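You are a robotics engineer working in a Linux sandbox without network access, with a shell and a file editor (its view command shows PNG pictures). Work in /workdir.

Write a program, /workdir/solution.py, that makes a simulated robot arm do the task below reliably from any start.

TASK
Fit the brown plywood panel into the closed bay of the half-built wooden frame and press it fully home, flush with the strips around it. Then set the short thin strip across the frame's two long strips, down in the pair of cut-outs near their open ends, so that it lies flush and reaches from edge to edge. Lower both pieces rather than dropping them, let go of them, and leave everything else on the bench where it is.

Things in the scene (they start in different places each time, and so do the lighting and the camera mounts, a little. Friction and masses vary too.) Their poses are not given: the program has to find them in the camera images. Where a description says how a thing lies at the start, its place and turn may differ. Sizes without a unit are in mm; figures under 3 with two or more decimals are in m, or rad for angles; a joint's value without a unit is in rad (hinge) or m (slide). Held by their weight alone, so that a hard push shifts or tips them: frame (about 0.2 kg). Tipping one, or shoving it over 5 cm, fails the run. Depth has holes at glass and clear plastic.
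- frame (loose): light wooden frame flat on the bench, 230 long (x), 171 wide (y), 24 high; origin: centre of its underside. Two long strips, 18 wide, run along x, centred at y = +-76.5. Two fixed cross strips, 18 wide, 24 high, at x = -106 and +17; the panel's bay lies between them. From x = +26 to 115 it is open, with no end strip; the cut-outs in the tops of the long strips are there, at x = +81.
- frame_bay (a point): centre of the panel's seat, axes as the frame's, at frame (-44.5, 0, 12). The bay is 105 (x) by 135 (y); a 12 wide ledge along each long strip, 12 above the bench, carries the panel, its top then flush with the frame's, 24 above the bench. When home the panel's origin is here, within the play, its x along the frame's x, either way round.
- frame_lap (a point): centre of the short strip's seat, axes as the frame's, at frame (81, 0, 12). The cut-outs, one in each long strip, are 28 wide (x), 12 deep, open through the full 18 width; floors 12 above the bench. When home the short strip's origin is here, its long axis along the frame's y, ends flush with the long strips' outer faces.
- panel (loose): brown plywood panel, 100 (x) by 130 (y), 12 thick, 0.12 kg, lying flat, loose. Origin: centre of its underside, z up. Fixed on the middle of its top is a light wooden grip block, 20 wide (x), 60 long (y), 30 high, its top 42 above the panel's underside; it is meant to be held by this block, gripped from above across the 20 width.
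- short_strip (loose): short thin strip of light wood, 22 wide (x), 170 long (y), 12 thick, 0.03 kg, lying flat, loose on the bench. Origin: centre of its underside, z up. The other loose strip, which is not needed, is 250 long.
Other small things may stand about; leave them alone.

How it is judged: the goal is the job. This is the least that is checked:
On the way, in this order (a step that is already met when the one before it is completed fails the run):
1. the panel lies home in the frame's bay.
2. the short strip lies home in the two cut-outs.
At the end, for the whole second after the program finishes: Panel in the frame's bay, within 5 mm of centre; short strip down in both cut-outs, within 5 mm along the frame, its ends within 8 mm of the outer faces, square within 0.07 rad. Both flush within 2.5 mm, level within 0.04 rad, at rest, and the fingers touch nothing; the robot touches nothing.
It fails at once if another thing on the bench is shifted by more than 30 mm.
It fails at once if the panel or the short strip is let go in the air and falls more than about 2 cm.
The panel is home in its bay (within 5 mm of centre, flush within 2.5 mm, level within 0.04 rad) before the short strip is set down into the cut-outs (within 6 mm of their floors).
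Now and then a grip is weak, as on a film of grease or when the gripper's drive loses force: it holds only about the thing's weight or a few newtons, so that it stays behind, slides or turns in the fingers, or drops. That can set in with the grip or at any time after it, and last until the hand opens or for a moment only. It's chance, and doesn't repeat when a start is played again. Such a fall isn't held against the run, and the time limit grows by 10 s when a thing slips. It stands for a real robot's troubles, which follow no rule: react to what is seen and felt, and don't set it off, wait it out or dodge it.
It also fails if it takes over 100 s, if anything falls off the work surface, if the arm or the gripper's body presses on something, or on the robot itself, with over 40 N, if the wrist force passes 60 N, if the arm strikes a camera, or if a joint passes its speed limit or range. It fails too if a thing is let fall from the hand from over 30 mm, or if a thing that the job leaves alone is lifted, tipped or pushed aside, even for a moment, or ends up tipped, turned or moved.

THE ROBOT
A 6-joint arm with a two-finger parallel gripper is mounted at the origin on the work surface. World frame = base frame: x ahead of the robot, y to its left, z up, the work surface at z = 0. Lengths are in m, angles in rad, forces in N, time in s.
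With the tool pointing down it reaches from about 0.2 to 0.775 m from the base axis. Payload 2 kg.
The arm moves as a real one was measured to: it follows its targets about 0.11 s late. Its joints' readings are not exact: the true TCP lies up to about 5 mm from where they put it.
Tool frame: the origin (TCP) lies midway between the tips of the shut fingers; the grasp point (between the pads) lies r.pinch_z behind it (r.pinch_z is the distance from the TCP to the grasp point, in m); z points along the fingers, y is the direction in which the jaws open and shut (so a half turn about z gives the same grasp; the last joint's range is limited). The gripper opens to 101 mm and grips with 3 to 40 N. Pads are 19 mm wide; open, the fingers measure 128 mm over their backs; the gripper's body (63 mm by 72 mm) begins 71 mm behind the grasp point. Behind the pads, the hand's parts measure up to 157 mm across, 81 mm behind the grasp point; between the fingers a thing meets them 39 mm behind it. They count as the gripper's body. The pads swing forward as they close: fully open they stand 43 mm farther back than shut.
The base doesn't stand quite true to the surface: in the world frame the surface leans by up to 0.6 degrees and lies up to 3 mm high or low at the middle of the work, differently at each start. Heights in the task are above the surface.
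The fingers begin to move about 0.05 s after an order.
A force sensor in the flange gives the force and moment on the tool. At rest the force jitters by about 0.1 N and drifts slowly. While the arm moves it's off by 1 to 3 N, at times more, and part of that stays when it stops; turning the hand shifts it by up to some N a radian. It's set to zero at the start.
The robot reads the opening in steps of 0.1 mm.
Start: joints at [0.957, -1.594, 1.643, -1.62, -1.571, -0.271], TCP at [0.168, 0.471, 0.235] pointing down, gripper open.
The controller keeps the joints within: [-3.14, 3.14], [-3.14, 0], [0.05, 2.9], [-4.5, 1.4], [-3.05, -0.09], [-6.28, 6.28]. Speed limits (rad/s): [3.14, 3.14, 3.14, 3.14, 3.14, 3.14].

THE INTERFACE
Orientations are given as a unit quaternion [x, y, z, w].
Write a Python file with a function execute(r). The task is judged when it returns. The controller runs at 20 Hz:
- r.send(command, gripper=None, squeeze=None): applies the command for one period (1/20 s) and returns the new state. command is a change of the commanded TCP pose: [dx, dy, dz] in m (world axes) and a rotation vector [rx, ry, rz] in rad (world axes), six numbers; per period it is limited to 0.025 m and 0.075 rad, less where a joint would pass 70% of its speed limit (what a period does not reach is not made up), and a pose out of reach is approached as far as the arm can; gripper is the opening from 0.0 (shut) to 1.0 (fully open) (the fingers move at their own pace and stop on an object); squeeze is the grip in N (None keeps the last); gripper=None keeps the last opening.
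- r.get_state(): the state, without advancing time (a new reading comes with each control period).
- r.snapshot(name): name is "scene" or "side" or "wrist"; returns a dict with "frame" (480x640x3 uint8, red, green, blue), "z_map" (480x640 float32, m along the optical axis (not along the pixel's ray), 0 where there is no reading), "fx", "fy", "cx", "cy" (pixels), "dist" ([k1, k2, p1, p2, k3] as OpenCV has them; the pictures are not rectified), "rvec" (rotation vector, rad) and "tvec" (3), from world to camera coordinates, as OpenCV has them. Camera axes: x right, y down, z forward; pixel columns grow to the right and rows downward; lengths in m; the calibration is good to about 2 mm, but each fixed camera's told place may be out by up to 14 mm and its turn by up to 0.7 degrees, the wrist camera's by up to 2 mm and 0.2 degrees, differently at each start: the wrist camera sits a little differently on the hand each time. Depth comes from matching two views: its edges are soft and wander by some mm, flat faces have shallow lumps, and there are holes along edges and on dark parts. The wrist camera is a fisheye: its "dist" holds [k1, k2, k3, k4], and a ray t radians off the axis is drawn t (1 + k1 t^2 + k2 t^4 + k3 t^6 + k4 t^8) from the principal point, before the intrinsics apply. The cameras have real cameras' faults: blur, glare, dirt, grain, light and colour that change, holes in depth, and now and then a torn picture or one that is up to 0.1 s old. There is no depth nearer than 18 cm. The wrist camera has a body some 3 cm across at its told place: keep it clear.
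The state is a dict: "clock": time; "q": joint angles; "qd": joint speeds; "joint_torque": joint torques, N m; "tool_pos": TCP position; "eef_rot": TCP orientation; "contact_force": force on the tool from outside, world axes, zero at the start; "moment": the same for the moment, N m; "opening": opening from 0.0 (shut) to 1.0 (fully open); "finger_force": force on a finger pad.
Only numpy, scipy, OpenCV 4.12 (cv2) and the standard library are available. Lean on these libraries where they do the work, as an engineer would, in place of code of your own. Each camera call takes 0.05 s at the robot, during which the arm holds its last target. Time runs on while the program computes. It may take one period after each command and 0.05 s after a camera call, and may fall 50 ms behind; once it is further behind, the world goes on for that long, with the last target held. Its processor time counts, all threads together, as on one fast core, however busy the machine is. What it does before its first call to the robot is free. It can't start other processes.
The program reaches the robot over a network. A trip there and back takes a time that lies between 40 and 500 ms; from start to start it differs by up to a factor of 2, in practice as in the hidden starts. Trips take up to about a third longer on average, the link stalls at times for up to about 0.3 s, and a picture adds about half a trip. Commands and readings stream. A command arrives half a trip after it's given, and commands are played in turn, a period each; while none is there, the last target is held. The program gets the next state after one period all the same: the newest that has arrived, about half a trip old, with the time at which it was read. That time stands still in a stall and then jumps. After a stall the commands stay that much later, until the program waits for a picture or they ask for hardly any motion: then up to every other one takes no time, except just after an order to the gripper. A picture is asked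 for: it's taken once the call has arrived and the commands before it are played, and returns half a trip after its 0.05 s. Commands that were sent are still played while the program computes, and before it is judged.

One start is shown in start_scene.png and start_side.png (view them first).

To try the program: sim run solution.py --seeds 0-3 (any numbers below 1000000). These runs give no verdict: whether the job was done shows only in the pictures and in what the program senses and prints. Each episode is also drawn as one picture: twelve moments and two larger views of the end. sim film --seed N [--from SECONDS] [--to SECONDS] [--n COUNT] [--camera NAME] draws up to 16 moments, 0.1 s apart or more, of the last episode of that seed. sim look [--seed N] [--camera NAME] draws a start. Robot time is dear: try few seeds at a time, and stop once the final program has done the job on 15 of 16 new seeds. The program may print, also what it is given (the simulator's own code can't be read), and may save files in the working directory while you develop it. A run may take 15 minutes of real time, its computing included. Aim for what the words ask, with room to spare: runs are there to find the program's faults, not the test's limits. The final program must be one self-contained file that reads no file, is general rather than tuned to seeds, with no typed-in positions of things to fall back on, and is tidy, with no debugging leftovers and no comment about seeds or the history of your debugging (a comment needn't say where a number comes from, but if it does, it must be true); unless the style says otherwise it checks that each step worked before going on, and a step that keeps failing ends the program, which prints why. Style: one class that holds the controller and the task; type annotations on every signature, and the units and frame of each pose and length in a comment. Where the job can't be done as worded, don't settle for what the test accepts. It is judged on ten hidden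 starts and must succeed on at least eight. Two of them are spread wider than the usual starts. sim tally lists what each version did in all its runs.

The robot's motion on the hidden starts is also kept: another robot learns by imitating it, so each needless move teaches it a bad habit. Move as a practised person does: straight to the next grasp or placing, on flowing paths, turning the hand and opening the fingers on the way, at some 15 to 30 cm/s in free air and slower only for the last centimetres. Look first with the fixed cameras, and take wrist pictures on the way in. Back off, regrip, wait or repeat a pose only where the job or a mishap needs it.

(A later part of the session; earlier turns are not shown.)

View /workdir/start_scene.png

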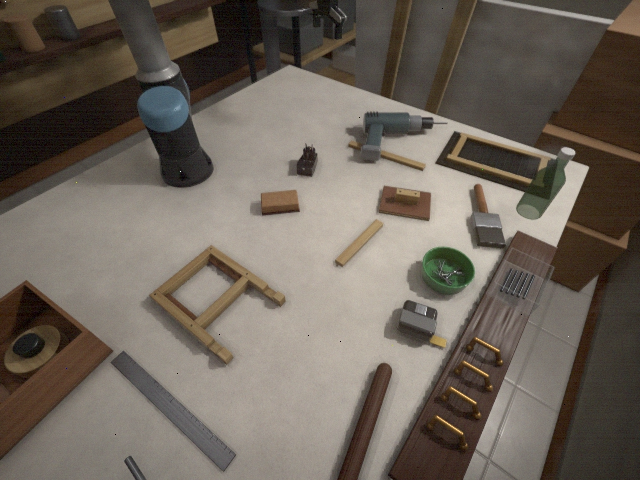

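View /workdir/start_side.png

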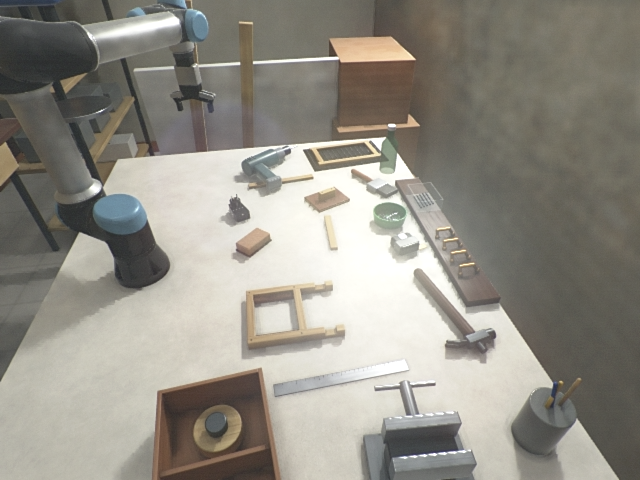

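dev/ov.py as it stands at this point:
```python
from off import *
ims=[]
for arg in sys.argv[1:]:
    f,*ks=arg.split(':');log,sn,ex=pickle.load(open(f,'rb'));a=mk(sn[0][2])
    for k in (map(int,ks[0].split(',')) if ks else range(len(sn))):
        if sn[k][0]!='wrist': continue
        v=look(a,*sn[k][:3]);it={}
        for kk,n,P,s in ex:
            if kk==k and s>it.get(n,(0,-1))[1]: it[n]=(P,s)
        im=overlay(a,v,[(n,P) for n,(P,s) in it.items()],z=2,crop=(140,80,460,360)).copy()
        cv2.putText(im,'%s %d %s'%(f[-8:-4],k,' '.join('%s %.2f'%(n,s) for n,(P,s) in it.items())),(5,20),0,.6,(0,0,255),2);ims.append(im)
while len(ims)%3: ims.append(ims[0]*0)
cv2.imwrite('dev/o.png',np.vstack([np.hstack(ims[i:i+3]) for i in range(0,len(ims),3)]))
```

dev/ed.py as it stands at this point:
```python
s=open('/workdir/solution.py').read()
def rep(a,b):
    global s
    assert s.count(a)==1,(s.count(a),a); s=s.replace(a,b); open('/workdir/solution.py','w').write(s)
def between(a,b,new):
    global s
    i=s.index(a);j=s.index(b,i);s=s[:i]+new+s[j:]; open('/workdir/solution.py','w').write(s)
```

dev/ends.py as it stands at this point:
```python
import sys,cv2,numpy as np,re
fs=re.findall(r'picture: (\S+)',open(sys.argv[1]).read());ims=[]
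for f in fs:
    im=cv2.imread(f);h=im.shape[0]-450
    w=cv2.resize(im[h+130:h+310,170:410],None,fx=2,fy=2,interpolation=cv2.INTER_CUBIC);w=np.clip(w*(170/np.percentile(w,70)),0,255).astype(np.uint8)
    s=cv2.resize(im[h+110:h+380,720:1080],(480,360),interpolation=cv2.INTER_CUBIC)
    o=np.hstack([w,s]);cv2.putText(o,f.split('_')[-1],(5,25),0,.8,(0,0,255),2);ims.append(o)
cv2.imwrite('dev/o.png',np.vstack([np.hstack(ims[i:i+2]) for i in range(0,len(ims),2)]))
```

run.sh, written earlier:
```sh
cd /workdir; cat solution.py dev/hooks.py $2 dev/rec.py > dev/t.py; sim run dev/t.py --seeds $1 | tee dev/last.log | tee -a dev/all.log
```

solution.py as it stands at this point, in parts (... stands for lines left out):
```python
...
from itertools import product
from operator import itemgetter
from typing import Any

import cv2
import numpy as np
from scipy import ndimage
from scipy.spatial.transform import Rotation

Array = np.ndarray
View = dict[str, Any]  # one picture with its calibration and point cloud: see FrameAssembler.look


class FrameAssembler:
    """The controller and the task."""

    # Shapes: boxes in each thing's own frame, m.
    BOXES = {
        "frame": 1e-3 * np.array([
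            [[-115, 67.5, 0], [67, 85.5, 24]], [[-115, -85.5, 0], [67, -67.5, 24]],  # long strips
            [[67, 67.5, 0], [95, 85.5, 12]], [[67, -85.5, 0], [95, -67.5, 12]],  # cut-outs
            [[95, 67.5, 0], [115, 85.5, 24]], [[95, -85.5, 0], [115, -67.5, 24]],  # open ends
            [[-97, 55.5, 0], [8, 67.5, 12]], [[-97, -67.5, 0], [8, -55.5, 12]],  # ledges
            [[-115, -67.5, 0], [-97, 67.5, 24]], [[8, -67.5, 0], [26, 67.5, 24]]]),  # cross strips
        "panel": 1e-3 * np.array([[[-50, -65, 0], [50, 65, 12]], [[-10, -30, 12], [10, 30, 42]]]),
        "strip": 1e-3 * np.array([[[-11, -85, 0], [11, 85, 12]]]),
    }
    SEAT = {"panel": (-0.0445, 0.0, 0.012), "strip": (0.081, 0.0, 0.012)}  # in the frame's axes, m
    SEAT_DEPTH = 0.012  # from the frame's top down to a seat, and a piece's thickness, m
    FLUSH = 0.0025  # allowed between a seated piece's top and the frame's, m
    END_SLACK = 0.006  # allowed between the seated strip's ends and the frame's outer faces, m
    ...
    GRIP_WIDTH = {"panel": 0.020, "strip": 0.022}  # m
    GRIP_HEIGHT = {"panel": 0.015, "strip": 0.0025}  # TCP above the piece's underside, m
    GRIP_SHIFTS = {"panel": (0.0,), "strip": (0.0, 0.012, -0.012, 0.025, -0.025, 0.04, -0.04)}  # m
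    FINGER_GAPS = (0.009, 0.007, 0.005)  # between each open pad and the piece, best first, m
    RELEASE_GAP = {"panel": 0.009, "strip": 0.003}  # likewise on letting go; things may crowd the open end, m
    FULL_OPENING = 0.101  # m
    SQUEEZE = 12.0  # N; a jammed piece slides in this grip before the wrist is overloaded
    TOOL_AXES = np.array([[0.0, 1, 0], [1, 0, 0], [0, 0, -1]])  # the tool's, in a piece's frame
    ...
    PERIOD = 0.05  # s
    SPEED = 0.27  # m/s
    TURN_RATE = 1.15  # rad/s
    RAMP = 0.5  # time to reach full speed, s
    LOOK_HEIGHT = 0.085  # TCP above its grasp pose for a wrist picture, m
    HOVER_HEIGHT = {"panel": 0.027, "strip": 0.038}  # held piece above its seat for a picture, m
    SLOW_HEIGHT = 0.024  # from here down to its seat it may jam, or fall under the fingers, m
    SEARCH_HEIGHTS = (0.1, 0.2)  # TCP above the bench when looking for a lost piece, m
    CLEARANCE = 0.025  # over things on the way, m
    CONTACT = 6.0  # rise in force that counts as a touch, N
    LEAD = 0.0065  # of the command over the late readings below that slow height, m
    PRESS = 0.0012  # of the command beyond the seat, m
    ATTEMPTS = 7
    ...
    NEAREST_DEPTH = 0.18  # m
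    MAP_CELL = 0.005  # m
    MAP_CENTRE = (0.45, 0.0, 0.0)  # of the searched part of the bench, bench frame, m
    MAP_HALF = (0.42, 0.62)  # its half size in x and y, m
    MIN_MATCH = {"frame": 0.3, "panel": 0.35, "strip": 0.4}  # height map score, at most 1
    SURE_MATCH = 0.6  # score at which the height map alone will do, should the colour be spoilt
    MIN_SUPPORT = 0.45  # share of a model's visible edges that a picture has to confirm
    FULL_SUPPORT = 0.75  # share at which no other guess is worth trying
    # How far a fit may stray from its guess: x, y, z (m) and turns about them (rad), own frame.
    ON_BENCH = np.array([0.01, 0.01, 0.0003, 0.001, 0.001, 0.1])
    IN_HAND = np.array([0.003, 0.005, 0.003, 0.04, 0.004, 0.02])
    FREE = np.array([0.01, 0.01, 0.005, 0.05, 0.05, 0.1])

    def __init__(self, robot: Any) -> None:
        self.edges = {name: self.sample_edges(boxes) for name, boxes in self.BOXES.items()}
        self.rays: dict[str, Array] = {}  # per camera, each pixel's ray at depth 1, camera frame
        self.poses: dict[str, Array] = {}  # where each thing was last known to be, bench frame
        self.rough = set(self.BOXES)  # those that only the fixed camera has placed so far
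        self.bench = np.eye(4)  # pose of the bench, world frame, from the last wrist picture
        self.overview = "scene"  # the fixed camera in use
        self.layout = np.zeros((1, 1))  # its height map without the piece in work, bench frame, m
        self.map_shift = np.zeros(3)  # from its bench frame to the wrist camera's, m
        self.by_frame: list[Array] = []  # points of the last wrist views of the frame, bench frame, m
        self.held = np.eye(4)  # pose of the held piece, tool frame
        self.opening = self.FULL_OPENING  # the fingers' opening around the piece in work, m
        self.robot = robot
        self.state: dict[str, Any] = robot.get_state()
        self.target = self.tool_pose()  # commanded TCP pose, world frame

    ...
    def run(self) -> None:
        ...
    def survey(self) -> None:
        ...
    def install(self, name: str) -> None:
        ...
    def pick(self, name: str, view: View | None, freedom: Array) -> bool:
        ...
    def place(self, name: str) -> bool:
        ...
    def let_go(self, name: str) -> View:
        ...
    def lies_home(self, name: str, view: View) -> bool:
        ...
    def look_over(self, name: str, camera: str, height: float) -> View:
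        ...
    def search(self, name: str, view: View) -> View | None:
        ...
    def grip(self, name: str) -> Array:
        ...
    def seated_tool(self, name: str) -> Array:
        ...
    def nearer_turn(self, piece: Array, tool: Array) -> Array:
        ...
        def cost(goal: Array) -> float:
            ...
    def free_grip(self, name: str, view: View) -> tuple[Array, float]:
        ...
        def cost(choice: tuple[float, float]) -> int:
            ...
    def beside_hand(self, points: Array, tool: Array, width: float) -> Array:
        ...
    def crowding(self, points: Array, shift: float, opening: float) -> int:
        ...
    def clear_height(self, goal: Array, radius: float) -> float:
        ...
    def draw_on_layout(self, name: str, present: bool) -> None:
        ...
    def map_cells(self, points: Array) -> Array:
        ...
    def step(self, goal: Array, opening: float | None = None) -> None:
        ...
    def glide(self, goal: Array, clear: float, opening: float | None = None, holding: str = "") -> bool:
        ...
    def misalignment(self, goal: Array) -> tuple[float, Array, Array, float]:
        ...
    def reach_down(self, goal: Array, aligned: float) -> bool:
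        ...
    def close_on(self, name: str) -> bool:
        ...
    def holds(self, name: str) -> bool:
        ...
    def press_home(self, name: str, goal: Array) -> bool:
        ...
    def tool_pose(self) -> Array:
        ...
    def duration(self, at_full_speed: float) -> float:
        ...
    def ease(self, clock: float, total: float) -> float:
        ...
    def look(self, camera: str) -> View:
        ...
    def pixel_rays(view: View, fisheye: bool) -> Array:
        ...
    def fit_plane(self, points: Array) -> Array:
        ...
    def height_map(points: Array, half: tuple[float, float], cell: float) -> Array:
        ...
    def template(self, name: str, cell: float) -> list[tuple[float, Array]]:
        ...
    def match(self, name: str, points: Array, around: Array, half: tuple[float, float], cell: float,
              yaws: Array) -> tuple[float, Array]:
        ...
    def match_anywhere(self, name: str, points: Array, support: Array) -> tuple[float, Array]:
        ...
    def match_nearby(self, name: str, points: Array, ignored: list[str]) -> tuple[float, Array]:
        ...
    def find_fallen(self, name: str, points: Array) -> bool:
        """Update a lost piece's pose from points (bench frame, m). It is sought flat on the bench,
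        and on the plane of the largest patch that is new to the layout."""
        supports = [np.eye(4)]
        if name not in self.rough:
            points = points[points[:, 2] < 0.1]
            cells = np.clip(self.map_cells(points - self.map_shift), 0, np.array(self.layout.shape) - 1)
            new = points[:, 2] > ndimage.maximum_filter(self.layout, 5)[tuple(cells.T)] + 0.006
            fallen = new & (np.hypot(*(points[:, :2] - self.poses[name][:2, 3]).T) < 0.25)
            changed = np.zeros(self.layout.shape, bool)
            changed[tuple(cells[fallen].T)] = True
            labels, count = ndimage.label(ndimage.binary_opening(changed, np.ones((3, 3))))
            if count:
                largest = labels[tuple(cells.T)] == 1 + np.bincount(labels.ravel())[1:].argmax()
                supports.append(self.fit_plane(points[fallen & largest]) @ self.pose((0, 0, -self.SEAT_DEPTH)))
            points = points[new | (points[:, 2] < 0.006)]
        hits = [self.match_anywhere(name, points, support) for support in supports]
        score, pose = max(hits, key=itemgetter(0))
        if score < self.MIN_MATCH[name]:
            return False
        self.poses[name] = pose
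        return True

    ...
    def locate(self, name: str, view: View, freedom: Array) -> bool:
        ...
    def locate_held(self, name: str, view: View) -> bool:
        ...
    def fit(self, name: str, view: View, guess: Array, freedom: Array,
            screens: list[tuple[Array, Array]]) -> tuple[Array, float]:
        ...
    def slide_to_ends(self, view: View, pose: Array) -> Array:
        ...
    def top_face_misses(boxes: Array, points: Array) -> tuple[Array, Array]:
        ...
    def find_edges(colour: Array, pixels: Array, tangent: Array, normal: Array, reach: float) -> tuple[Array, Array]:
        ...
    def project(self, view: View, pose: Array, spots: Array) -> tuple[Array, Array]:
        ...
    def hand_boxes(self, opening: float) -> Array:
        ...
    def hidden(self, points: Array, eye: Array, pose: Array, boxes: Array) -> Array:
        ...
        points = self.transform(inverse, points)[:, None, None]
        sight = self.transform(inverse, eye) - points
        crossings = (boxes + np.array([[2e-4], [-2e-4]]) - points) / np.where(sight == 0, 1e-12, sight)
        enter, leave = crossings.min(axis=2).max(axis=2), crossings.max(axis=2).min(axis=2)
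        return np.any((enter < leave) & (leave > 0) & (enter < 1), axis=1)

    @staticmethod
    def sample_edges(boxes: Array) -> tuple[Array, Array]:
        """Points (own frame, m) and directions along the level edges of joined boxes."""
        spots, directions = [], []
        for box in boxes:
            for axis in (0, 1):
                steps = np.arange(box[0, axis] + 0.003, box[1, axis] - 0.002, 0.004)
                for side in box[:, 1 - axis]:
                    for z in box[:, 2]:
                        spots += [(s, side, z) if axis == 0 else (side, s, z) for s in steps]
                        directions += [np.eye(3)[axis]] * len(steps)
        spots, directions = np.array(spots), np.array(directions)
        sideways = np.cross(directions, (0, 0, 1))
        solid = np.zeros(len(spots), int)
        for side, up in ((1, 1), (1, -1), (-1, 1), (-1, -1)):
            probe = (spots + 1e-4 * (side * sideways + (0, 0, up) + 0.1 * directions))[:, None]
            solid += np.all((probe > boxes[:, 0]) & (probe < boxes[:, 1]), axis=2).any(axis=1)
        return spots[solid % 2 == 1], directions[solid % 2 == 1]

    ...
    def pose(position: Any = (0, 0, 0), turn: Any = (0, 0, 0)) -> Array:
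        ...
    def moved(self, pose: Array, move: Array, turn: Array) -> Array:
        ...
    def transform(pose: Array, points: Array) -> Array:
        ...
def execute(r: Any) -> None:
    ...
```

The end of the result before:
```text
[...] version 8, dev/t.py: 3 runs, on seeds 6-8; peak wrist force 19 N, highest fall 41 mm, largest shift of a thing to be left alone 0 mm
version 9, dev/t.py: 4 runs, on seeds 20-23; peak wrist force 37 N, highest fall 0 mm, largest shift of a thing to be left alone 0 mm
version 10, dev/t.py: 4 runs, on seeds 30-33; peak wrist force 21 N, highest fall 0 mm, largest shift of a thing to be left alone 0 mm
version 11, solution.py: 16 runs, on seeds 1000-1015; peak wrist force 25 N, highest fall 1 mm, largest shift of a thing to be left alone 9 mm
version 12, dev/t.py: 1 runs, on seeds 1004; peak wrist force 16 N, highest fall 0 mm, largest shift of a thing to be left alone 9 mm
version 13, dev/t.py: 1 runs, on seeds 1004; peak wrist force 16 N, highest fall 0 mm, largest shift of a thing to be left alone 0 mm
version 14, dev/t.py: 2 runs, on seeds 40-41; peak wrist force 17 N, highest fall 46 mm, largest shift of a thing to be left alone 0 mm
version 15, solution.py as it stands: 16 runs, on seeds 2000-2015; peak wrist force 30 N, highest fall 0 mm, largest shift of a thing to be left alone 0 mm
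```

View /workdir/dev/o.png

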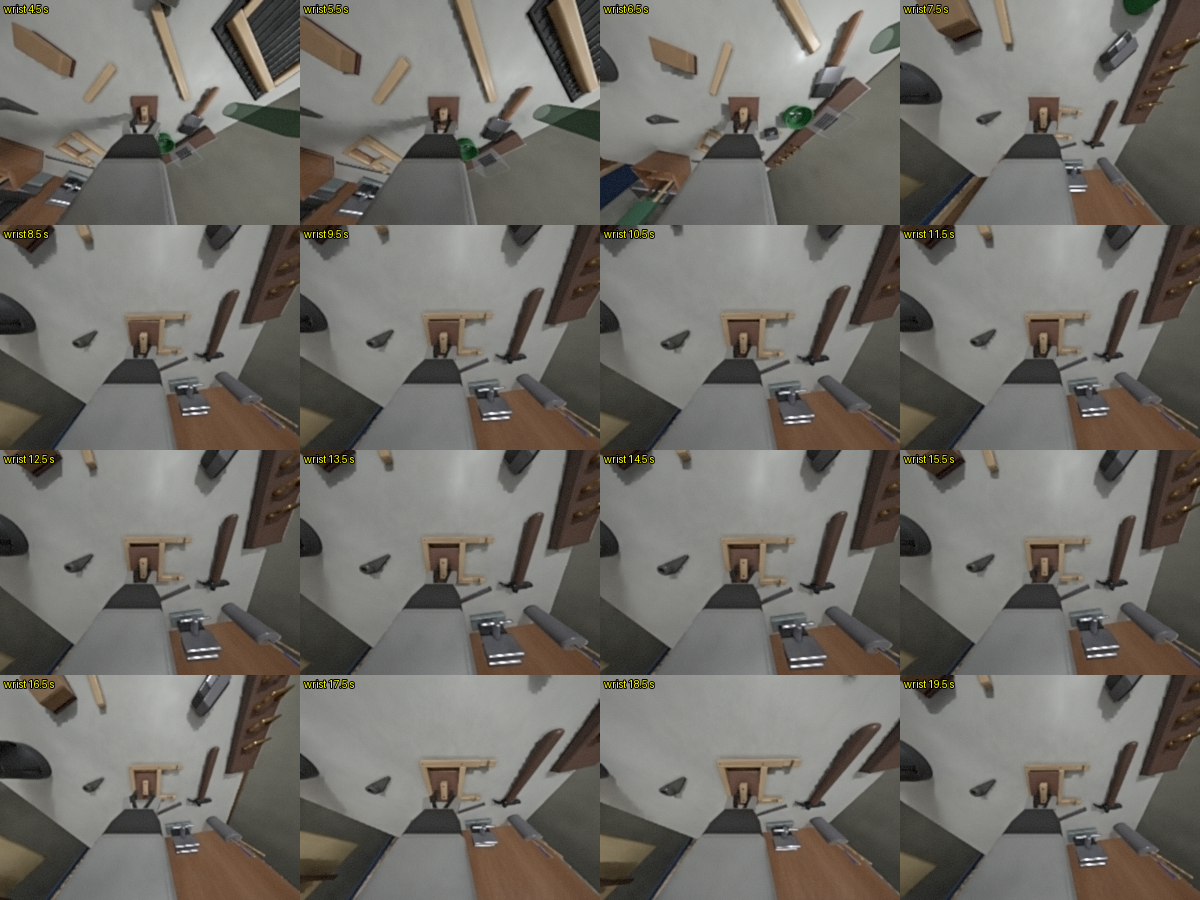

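```bash
cd /workdir; bash dev/run.sh 2008 | grep -vE "free_grip|drawn"; python3 dev/ov.py $(grep LOG dev/last.log | awk '{print $2":1,2,3"}')
```

View /workdir/dev/o.png

```text
seed 2008: ran (35.92 s, 1.43 s of it while the program computed)
  peaks (forces smoothed over 0.04 s; joint_speed as a share of its limit): {'wrist_N': 29.34, 'joint_speed': 0.33}
  printed:
    0.29 survey    m0.63 m0.66 m0.76
    3.65 locate panel True [605.2 183.3  -0.1] [-0.    0.   44.58] m0.79 0.92
    5.12 close_on panel True 19.7 mm 11.6 N held [ 0.  0. 15.] [180.   0.  90.]
    8.38 locate_held panel True [ 4.8  0.3 14.8] [179.6   -0.04  89.7 ] 0.7 0.72 0.74 0.77
    8.38 locate frame True [ 513.7 -241.2   -0. ] [ -0.     0.01 -15.07] m0.41 0.91
    10.30 press_home panel False from 8.38 h 6.1 F 25.1
    The panel stopped short of its seat: aligning it again.
    11.32 locate_held panel True [ 7.2  0.2 13.7] [174.35  -0.11  89.89] 0.86
    11.32 locate frame True [ 514.4 -241.8   -0.1] [ -0.01   0.02 -14.96] 0.9
    13.81 press_home panel True from 11.32 h 0.4 F 10.4
    14.64 locate frame True [ 514.3 -243.8   -0.1] [ -0.03   0.01 -14.87] 0.92
    14.64 lies_home panel False ERR [-0.2  2.   0.5] [ 0.01 -0.01 -0.08] n 8762 med -7.1 p80 11.5
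    The panel does not lie home: looking for it again.
    16.14 locate frame True [ 514.2 -243.8   -0.1] [ -0.03   0.01 -14.8 ] 0.93
    16.14 lies_home panel False ERR [-0.1  2.1  0.5] [ 0.02 -0.01 -0.15] n 6433 med -4.1 p80 10.9
    16.14 find_fallen panel True  m0.12 m0.38
    16.14 locate panel True [ 468.2 -246.8   13. ] [ 11.67  -0.04 165.12] m0.34 0.74
    16.14 search panel  [ 468.2 -246.8   13. ] [ 11.67  -0.04 165.12]
    18.00 close_on panel True 19.6 mm 13.3 N held [-0.  0. 15.] [-180.    0.  -90.]
    19.49 locate_held panel True [-0.   0.1 14.9] [-179.66    0.04  -89.91] 0.81
    19.49 locate frame True [ 514.1 -243.8   -0.1] [ -0.03   0.01 -14.86] 0.92
    21.68 press_home panel True from 19.49 h -0.0 F 7.9
    22.51 locate frame True [ 514.3 -243.9   -0.1] [ -0.04   0.   -14.82] 0.92
    22.51 lies_home panel True ERR [0. 0. 0.] [0. 0. 0.] n 4742 med 0.2 p80 0.9
    The panel is home.
    25.47 locate strip True [418.6 143.6  -0.1] [  0.    -0.   174.13] m0.76 1.0
    26.91 close_on strip True 21.4 mm 10.6 N held [-0.   0.   2.5] [180.   0. -90.]
    30.25 locate_held strip True [-0.1  0.5  2.9] [-179.96    0.03  -90.18] 0.97
    30.25 locate frame True [ 513.9 -245.4   -0.1] [ -0.04  -0.02 -14.74] 0.97
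    32.68 press_home strip True from 30.25 h -0.3 F 9.8
    34.33 locate frame True [ 513.8 -245.2   -0.1] [ -0.03  -0.04 -14.76] 0.99
    34.33 locate strip True [ 592.3 -265.4   11.9] [  0.01   1.22 -14.84] m0.74 1.0
    34.33 lies_home strip True ERR [ 0.   0.5 -0. ] [ 0.04  1.26 -0.08] n 1558 med -0.0 p80 0.9
    The strip is home.
    LOG /workdir/logs/r22101304305.pkl
1 run
```

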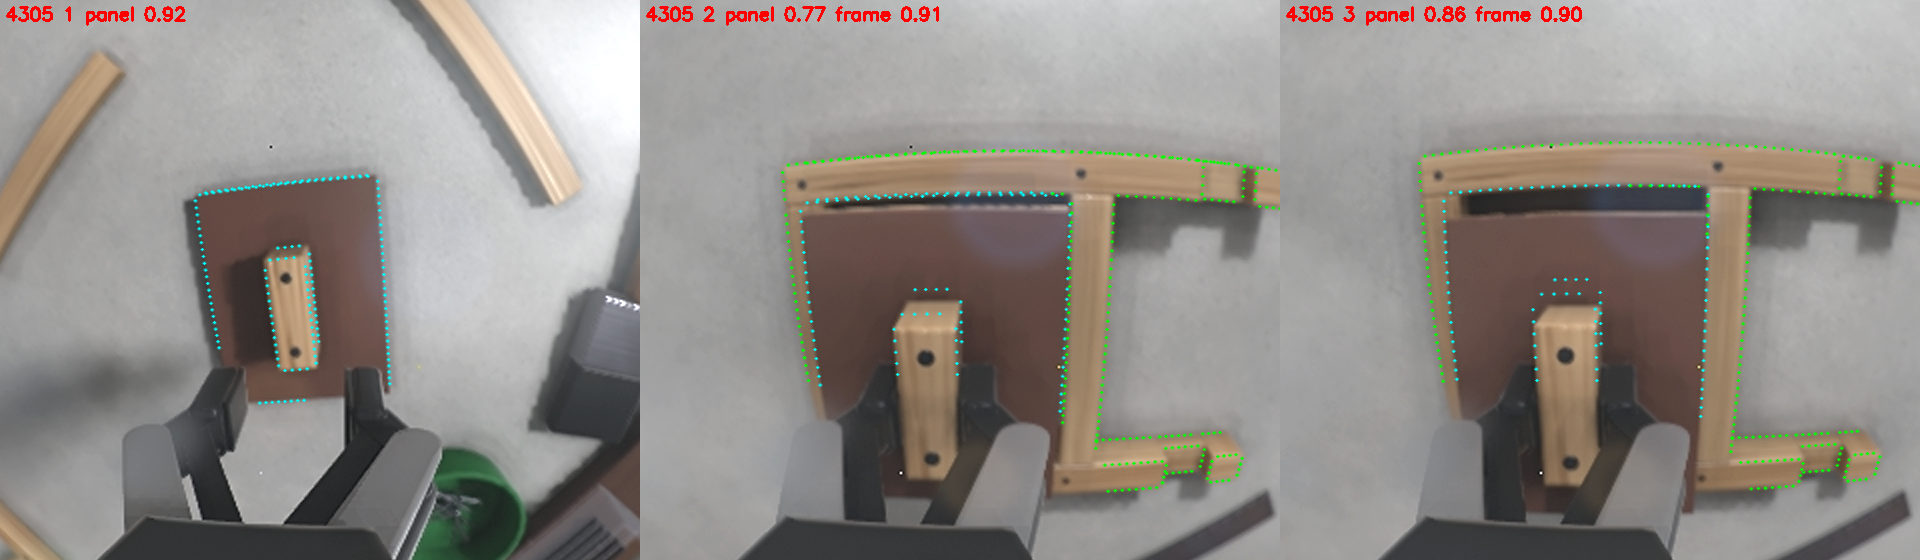

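```bash
cd /workdir; cat > dev/t11.py <<'E'
import sys,importlib.util,glob,pickle,numpy as np,cv2
cv2.setNumThreads(1);np.set_printoptions(precision=2,suppress=True,linewidth=200)
src=open(sys.argv[1]).read();g={};exec(src,g);F=g['FrameAssembler']
class Fake:
    def get_state(s): return s.st
    def send(s,*a,**k): return s.st
    def snapshot(s,n): return s.p
def look(a,n,p,st): a.robot.st=st;a.robot.p=p;return a.look(n)
rows=[];rng=np.random.default_rng(0)
for f in sorted(glob.glob('logs/r2[0-2][0-9]*.pkl'))[1:]:
    log,sn,ex=pickle.load(open(f,'rb'));r=Fake();r.st=sn[0][2];a=F(r);e={(k,n):P for k,n,P,s in ex}
    for name in('panel','strip'):
      for k in range(2,len(sn)):
        if not((k,name) in e and (k-1,name) in e and (k,'frame') in e and .18<sn[k][2]['opening']<.22 and sn[k-1][2]['opening']>.3): continue
        v=look(a,*sn[k-1][:3]);P,s1=a.fit(name,v,e[k-1,name],a.FREE,[])
        if name=='strip':P=a.slide_to_ends(v,P)
        i=next(i for i in range(sn[k-1][3],len(log)) if log[i][2]['finger_force']>8);a.state=log[i][2];H=np.linalg.inv(a.tool_pose())@P;H[1,3]=0
        v=look(a,*sn[k][:3]);Fr,s3=a.fit('frame',v,e[k,'frame'],a.ON_BENCH,[(e[k,name],a.BOXES[name])]);o=[]
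        for d in((0,0,0),(.001,.001,0),(-.001,-.001,0),(.002,0,0),(0,0,-.005),(.005,0,-.003),(-.005,0,0)):
            a.held=a.pose(d)@H;ok=a.locate_held(name,v);o.append((a.held-H)[0,3]*1e3 if ok else 99)
        a.held=H;a.locate_held(name,v);s2=a.fit(name,v,v['tool']@a.held,a.IN_HAND,[])[1]
        rows.append((name,np.array(o),s1,s2,s3,np.hypot(*(Fr-e[k,'frame'])[:2,3])*1e3))
        if max(abs(np.array(o)))>2.2: print(f[-8:],k,name,np.array(o),round(s2,2))
for name in('panel','strip'):
    R=[r for r in rows if r[0]==name];O=np.array([r[1] for r in R]);S=np.array([r[2:] for r in R])
    print(name,len(R),'x median %.2f, p90 %.2f, bad %d/%d'%(np.median(O[:,0]),np.percentile(abs(O[:,0]),90),(abs(O)>2.2).sum(),O.size),'support min',S.min(0)[:3],'med',np.median(S,0)[:3],'frame diff max',S[:,3].max().round(2))
E
python3 dev/t11.py solution.py
python3 - <<'E'
s=open('solution.py').read()
a="                steps = np.arange(box[0, axis] + 0.003, box[1, axis] - 0.002, 0.004)\n"
assert a in s
s=s.replace(a,"""                low, high = box[:, axis] + (0.002, -0.002)
                steps = np.linspace(low, high, max(round((high - low) / 0.005), least))
""").replace("def sample_edges(boxes: Array)","def sample_edges(boxes: Array, least: int)").replace("self.sample_edges(boxes) for","self.sample_edges(boxes, self.EDGE_SAMPLES[name]) for")
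s=s.replace('along the level edges of joined boxes."""','along the level edges of joined boxes, `least` or more on each."""')
s=s.replace("    # How far a fit",'''    # Fewest samples per edge: the grip block's short edges count as much as the panel's outline,
    # because only they cannot be confused with the frame's.
    EDGE_SAMPLES = {"frame": 4, "panel": 25, "strip": 4}
    # How far a fit''')
open('dev/cand.py','w').write(s)
E
echo; python3 dev/t11.py dev/cand.py
```

```text
5683.pkl 2 panel [0.62 0.65 0.56 0.86 0.59 6.46 0.53] 0.81
2264.pkl 2 panel [0.04 0.11 0.5  2.12 5.35 2.64 0.2 ] 0.8
6925.pkl 2 panel [ 1.55  1.44  0.91  1.6   1.35  6.14 -1.  ] 0.84
6925.pkl 5 strip [1.75 1.81 1.91 1.83 2.17 1.89 2.56] 0.95
6006.pkl 2 panel [0.63 0.68 0.57 0.86 0.6  6.53 0.48] 0.8
5914.pkl 4 panel [ 0.79  0.86  0.68  1.22  0.75  5.31 -1.29] 0.83
9160.pkl 7 strip [2.97 2.98 2.96 2.58 2.97 2.62 2.72] 0.88
1369.pkl 2 panel [0.47 0.56 0.44 0.88 0.45 5.04 1.08] 0.81
7717.pkl 4 panel [ 1.38  1.43  1.34  1.51  1.33  4.72 -1.2 ] 0.86
5015.pkl 4 panel [ 1.52  1.66  5.12  1.63  5.15  4.76 -0.34] 0.76
2974.pkl 5 panel [0.85 0.95 0.82 7.89 0.83 5.27 0.83] 0.83
2974.pkl 11 strip [0.42 0.41 0.4  2.8  0.4  8.31 2.61] 1.0
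7168.pkl 2 panel [ 0.75  0.85  0.72  1.06  0.74  3.77 -1.26] 0.84
4148.pkl 2 panel [ 0.3   0.41  0.08  0.47  0.25 -1.42 -2.5 ] 0.81
6195.pkl 2 panel [1.1  1.1  1.11 1.4  1.09 4.96 1.55] 0.86
0179.pkl 2 panel [0.73 0.79 0.67 0.95 0.7  6.22 1.01] 0.76
3113.pkl 2 panel [ 0.48  0.93 -1.21  1.12  0.23  4.15 -1.47] 0.8
6776.pkl 2 panel [ 0.68  0.71 -1.2   1.04 -1.63  4.09 -1.05] 0.73
1005.pkl 3 panel [0.57 0.71 0.51 1.22 0.57 4.58 0.49] 0.87
5480.pkl 5 panel [ 1.39  1.39  1.38  1.44  1.39  4.48 -1.19] 0.76
4305.pkl 2 panel [ 4.77  0.73 -0.47 -0.84  4.7   4.63  1.39] 0.77
4305.pkl 6 panel [-0.06  0.53 -0.08  3.88 -0.07  4.12 -0.3 ] 0.82
panel 26 x median 0.77, p90 1.45, bad 26/182 support min [0.73 0.73 0.87] med [0.93 0.82 0.9 ] frame diff max 1.03
strip 24 x median 0.01, p90 1.02, bad 11/168 support min [0.75 0.88 0.57] med [1.   0.97 0.77] frame diff max 0.48

6925.pkl 5 strip [1.94 1.93 2.03 2.01 2.23 2.03 2.67] 0.92
9160.pkl 7 strip [3.13 3.15 3.12 0.44 3.13 2.77 2.75] 0.87
2974.pkl 11 strip [0.24 0.32 0.22 2.76 0.22 8.34 0.45] 1.0
7168.pkl 2 panel [0.56 0.57 0.6  0.61 0.57 3.74 0.65] 0.75
6195.pkl 2 panel [ 0.93  0.94  0.84  1.04  0.97  4.98 -0.33] 0.81
6776.pkl 2 panel [0.57 0.57 0.18 0.69 0.57 4.64 0.82] 0.81
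5480.pkl 5 panel [1.22 1.22 1.21 1.23 1.21 4.35 1.19] 0.81
panel 26 x median 0.47, p90 0.95, bad 4/182 support min [0.77 0.67 0.86] med [0.92 0.78 0.89] frame diff max 1.03
strip 24 x median 0.01, p90 1.13, bad 10/168 support min [0.73 0.87 0.56] med [1.   0.96 0.76] frame diff max 0.48
```

```bash
cd /workdir; cp dev/cand.py solution.py; python3 - <<'E'
import sys;sys.path.insert(0,'dev')
from ed import *
rep('''        if score < self.MIN_MATCH[name]:
            return False
        self.poses[name] = pose''','''        if score < 0.8 * self.MIN_MATCH[name]:  # a leaning piece is partly hidden
            return False
        self.poses[name] = pose''')
E
awk 'length>120' solution.py; python3 - <<'E'
import ast
t=ast.parse(open('/workdir/solution.py').read())
for n in ast.walk(t):
    if isinstance(n,ast.FunctionDef): assert n.returns and all(a.annotation or a.arg=='self' for a in n.args.args),n.name
print([n.name for n in t.body if isinstance(n,(ast.ClassDef,ast.FunctionDef))])
E
md5sum solution.py; sim run solution.py --seeds 3000-3007 | tee dev/final5.log | grep -vE "drawn|printed"
```

```text
['FrameAssembler', 'execute']
7d57c4d8aa3d1d3aed322a5244d0a6c6  solution.py
seed 3000: ran (24.42 s, 0.74 s of it while the program computed)
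  peaks (forces smoothed over 0.04 s; joint_speed as a share of its limit): {'wrist_N': 22.07, 'joint_speed': 0.53}
    The panel is home.
    The strip is home.
seed 3001: ran (28.78 s, 0.88 s of it while the program computed)
  peaks (forces smoothed over 0.04 s; joint_speed as a share of its limit): {'wrist_N': 20.41, 'joint_speed': 0.54}
    The panel slipped from the fingers: looking for it again.
    The panel is home.
    The strip is home.
seed 3002: ran (22.35 s, 0.75 s of it while the program computed)
  peaks (forces smoothed over 0.04 s; joint_speed as a share of its limit): {'wrist_N': 18.31, 'joint_speed': 0.4}
    The panel is home.
    The strip is home.
seed 3003: ran (26.03 s, 0.76 s of it while the program computed)
  peaks (forces smoothed over 0.04 s; joint_speed as a share of its limit): {'wrist_N': 14.03, 'joint_speed': 0.32}
    The panel is home.
    The strip is home.
seed 3004: ran (23.02 s, 0.76 s of it while the program computed)
  peaks (forces smoothed over 0.04 s; joint_speed as a share of its limit): {'wrist_N': 17.0, 'joint_speed': 0.47}
    The panel is home.
    The strip is home.
seed 3005: ran (21.77 s, 0.76 s of it while the program computed)
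  peaks (forces smoothed over 0.04 s; joint_speed as a share of its limit): {'wrist_N': 19.4, 'joint_speed': 0.53}
    The panel is home.
    The strip is home.
seed 3006: ran (23.21 s, 0.78 s of it while the program computed)
  peaks (forces smoothed over 0.04 s; joint_speed as a share of its limit): {'wrist_N': 18.83, 'joint_speed': 0.42}
    The panel is home.
    The strip is home.
seed 3007: ran (24.39 s, 0.72 s of it while the program computed)
  peaks (forces smoothed over 0.04 s; joint_speed as a share of its limit): {'wrist_N': 10.15, 'joint_speed': 0.39}
    The panel is home.
    The strip is home.
8 run
```

```bash
cd /workdir; sim run solution.py --seeds 3008-3015 | tee dev/final6.log | grep -vE "drawn|printed"; sim tally | tail -3; python3 dev/ends.py dev/final5.log; cp dev/o.png dev/o3.png; python3 dev/ends.py dev/final6.log
```

View /workdir/dev/o3.png

View /workdir/dev/o.png

```text
seed 3008: ran (24.02 s, 0.78 s of it while the program computed)
  peaks (forces smoothed over 0.04 s; joint_speed as a share of its limit): {'wrist_N': 14.14, 'joint_speed': 0.25}
    The panel is home.
    The strip is home.
seed 3009: ran (25.42 s, 0.88 s of it while the program computed)
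  peaks (forces smoothed over 0.04 s; joint_speed as a share of its limit): {'wrist_N': 15.57, 'joint_speed': 0.3}
    The panel is home.
    The strip is home.
seed 3010: ran (25.72 s, 0.77 s of it while the program computed)
  peaks (forces smoothed over 0.04 s; joint_speed as a share of its limit): {'wrist_N': 21.98, 'joint_speed': 0.52}
    The panel is home.
    The strip is home.
seed 3011: ran (28.75 s, 0.88 s of it while the program computed)
  peaks (forces smoothed over 0.04 s; joint_speed as a share of its limit): {'wrist_N': 19.54, 'joint_speed': 0.37}
    The panel slipped from the fingers: looking for it again.
    The panel is home.
    The strip is home.
seed 3012: ran (23.51 s, 0.79 s of it while the program computed)
  peaks (forces smoothed over 0.04 s; joint_speed as a share of its limit): {'wrist_N': 22.71, 'joint_speed': 0.5}
    The panel is home.
    The strip is home.
seed 3013: ran (22.84 s, 0.85 s of it while the program computed)
  peaks (forces smoothed over 0.04 s; joint_speed as a share of its limit): {'wrist_N': 20.97, 'joint_speed': 0.35}
    The panel is home.
    The strip is home.
seed 3014: ran (29.22 s, 0.99 s of it while the program computed)
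  peaks (forces smoothed over 0.04 s; joint_speed as a share of its limit): {'wrist_N': 23.07, 'joint_speed': 0.38}
    The panel is home.
    The strip slipped from the fingers: looking for it again.
    The strip is home.
seed 3015: ran (23.67 s, 0.72 s of it while the program computed)
  peaks (forces smoothed over 0.04 s; joint_speed as a share of its limit): {'wrist_N': 16.21, 'joint_speed': 0.33}
    The panel is home.
    The strip is home.
8 run
version 14, dev/t.py: 2 runs, on seeds 40-41; peak wrist force 17 N, highest fall 46 mm, largest shift of a thing to be left alone 0 mm
version 15, solution.py: 16 runs, on seeds 2000-2015; peak wrist force 30 N, highest fall 0 mm, largest shift of a thing to be left alone 0 mm
version 16, solution.py as it stands: 16 runs, on seeds 3000-3015; peak wrist force 23 N, highest fall 0 mm, largest shift of a thing to be left alone 0 mm
```

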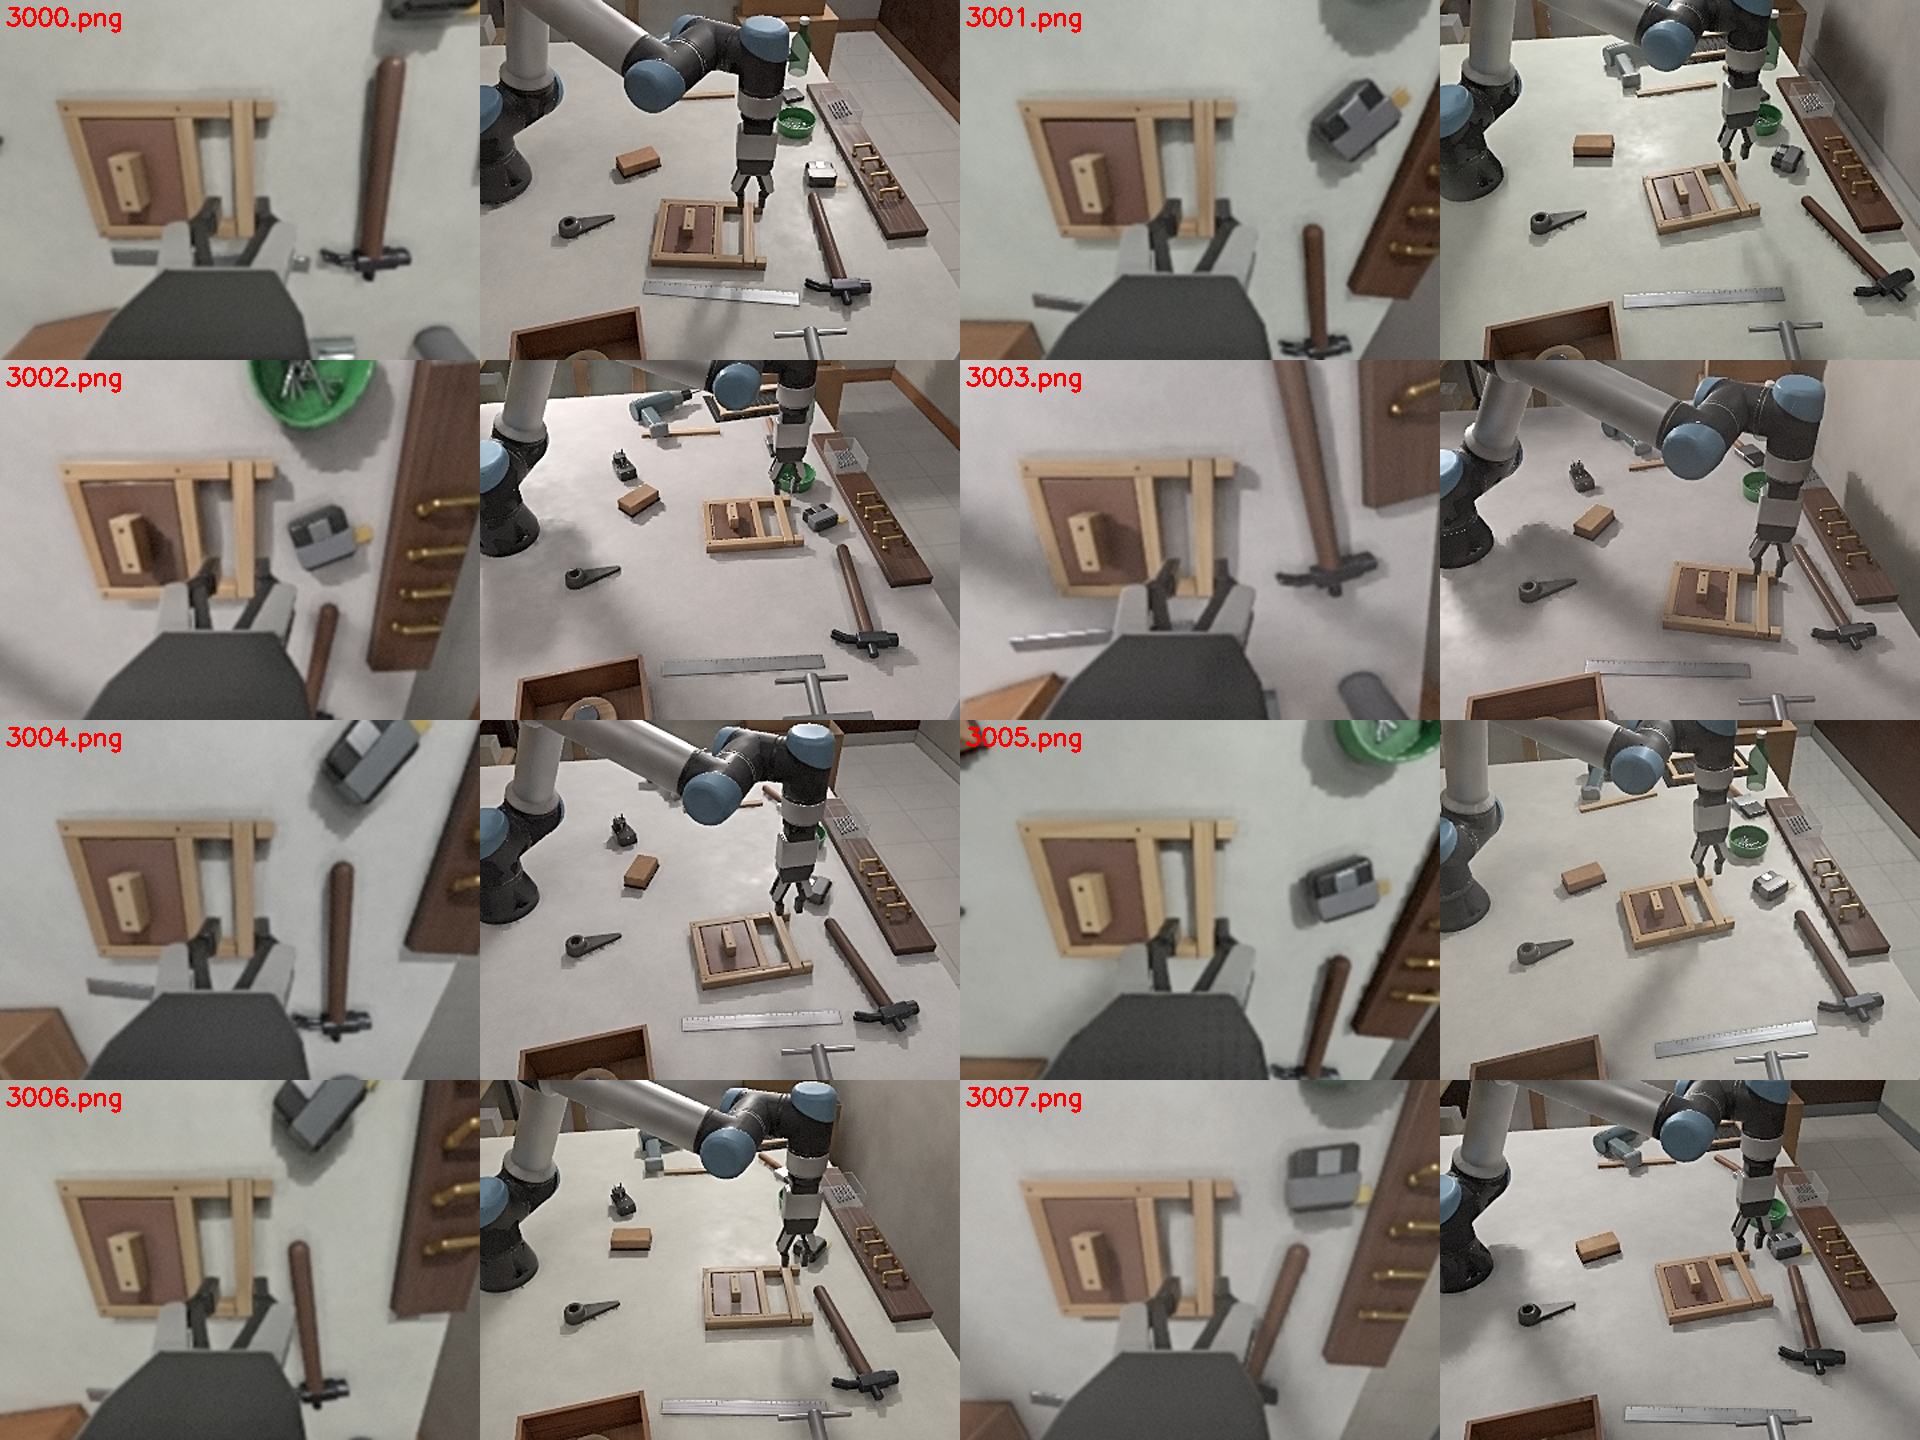

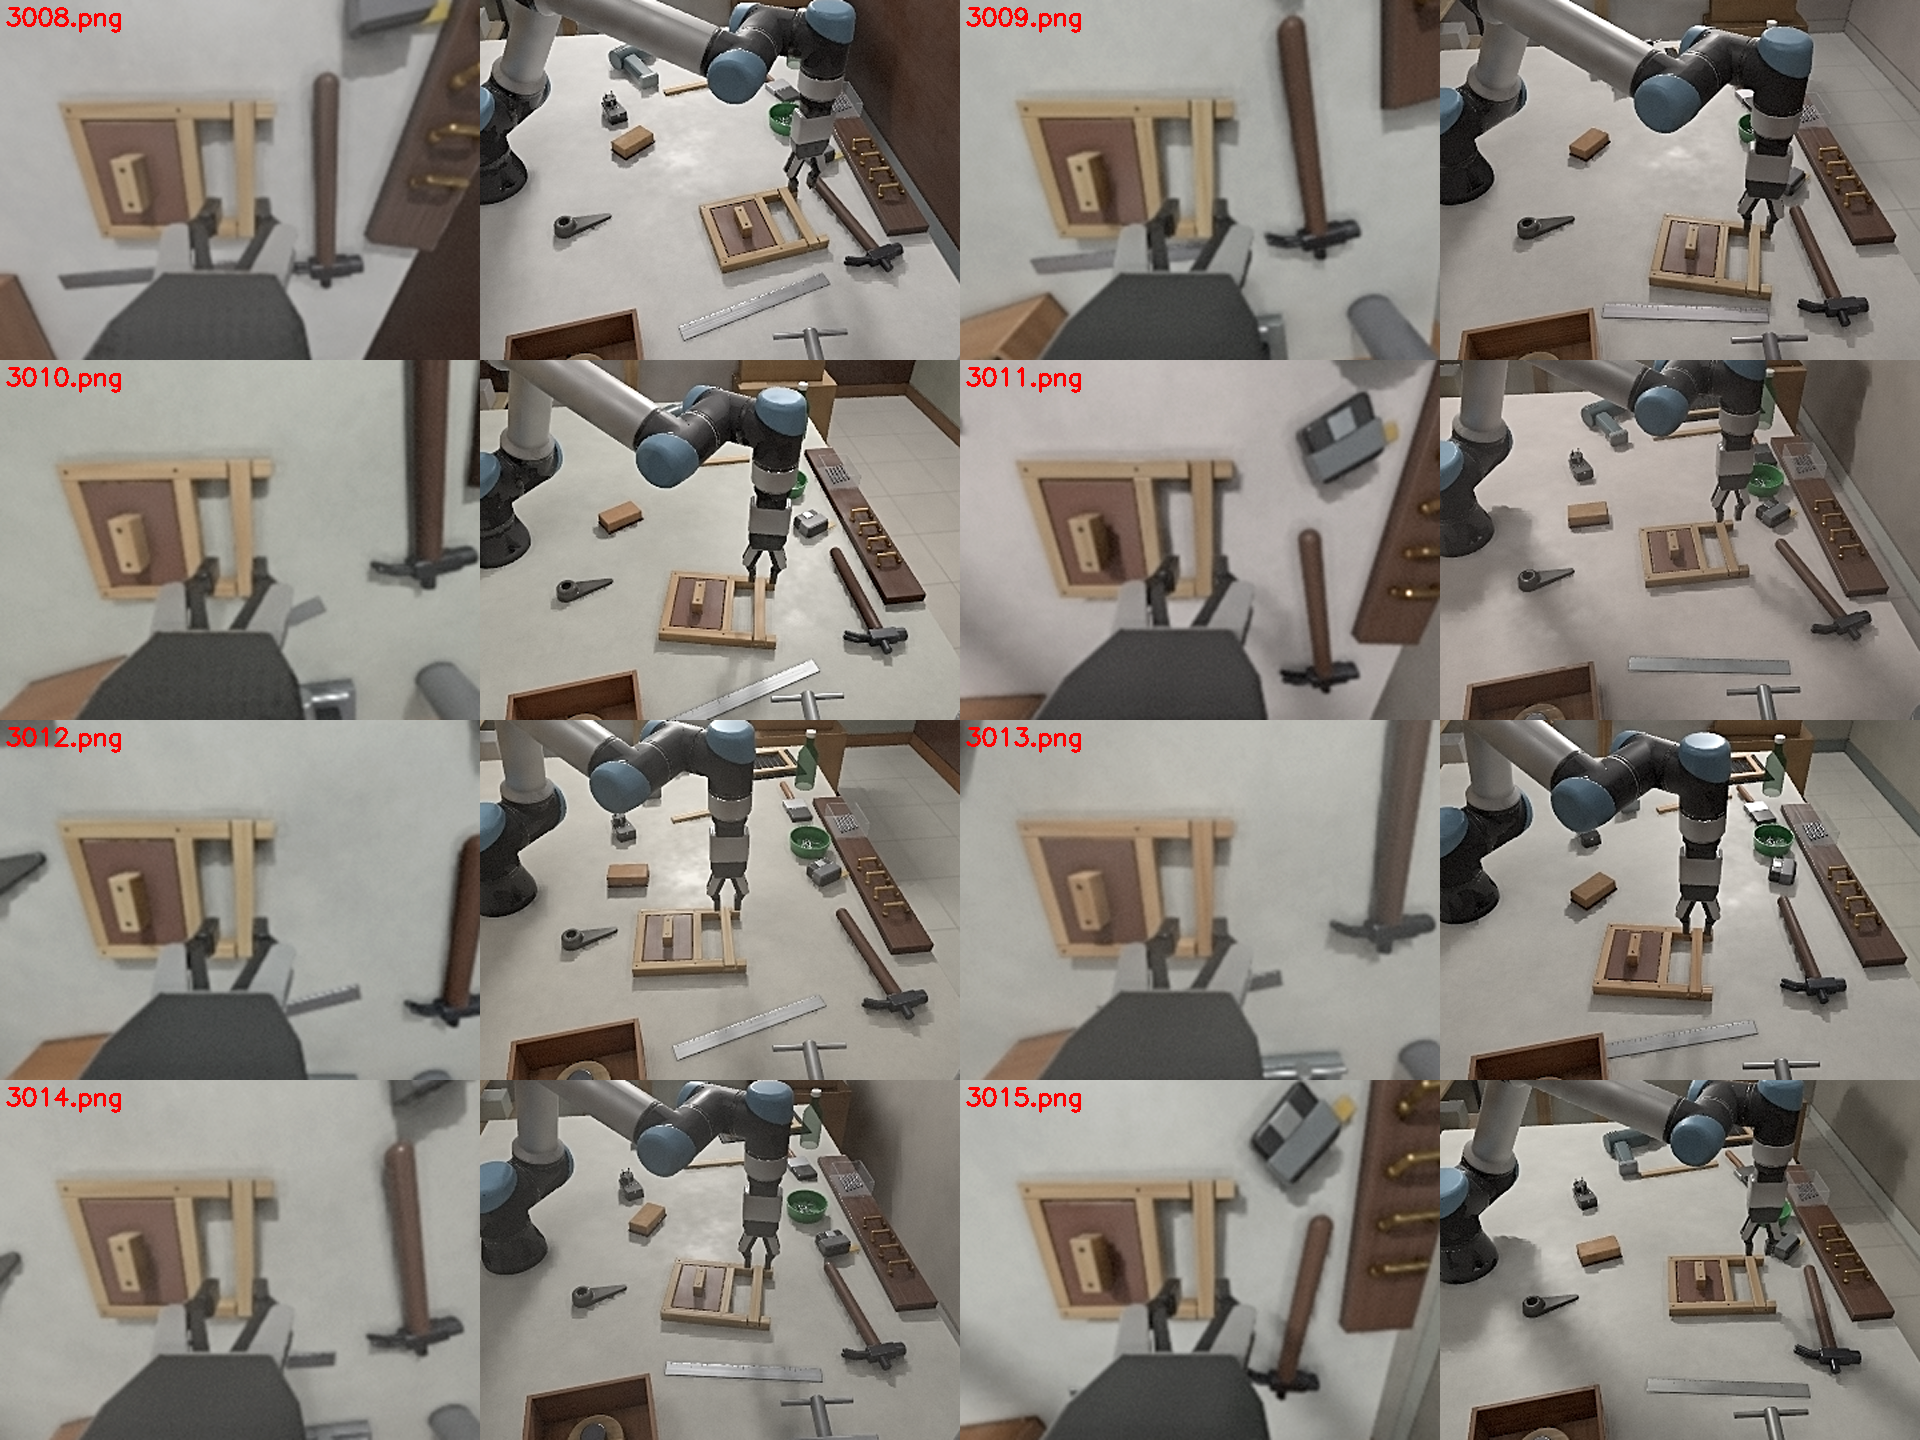

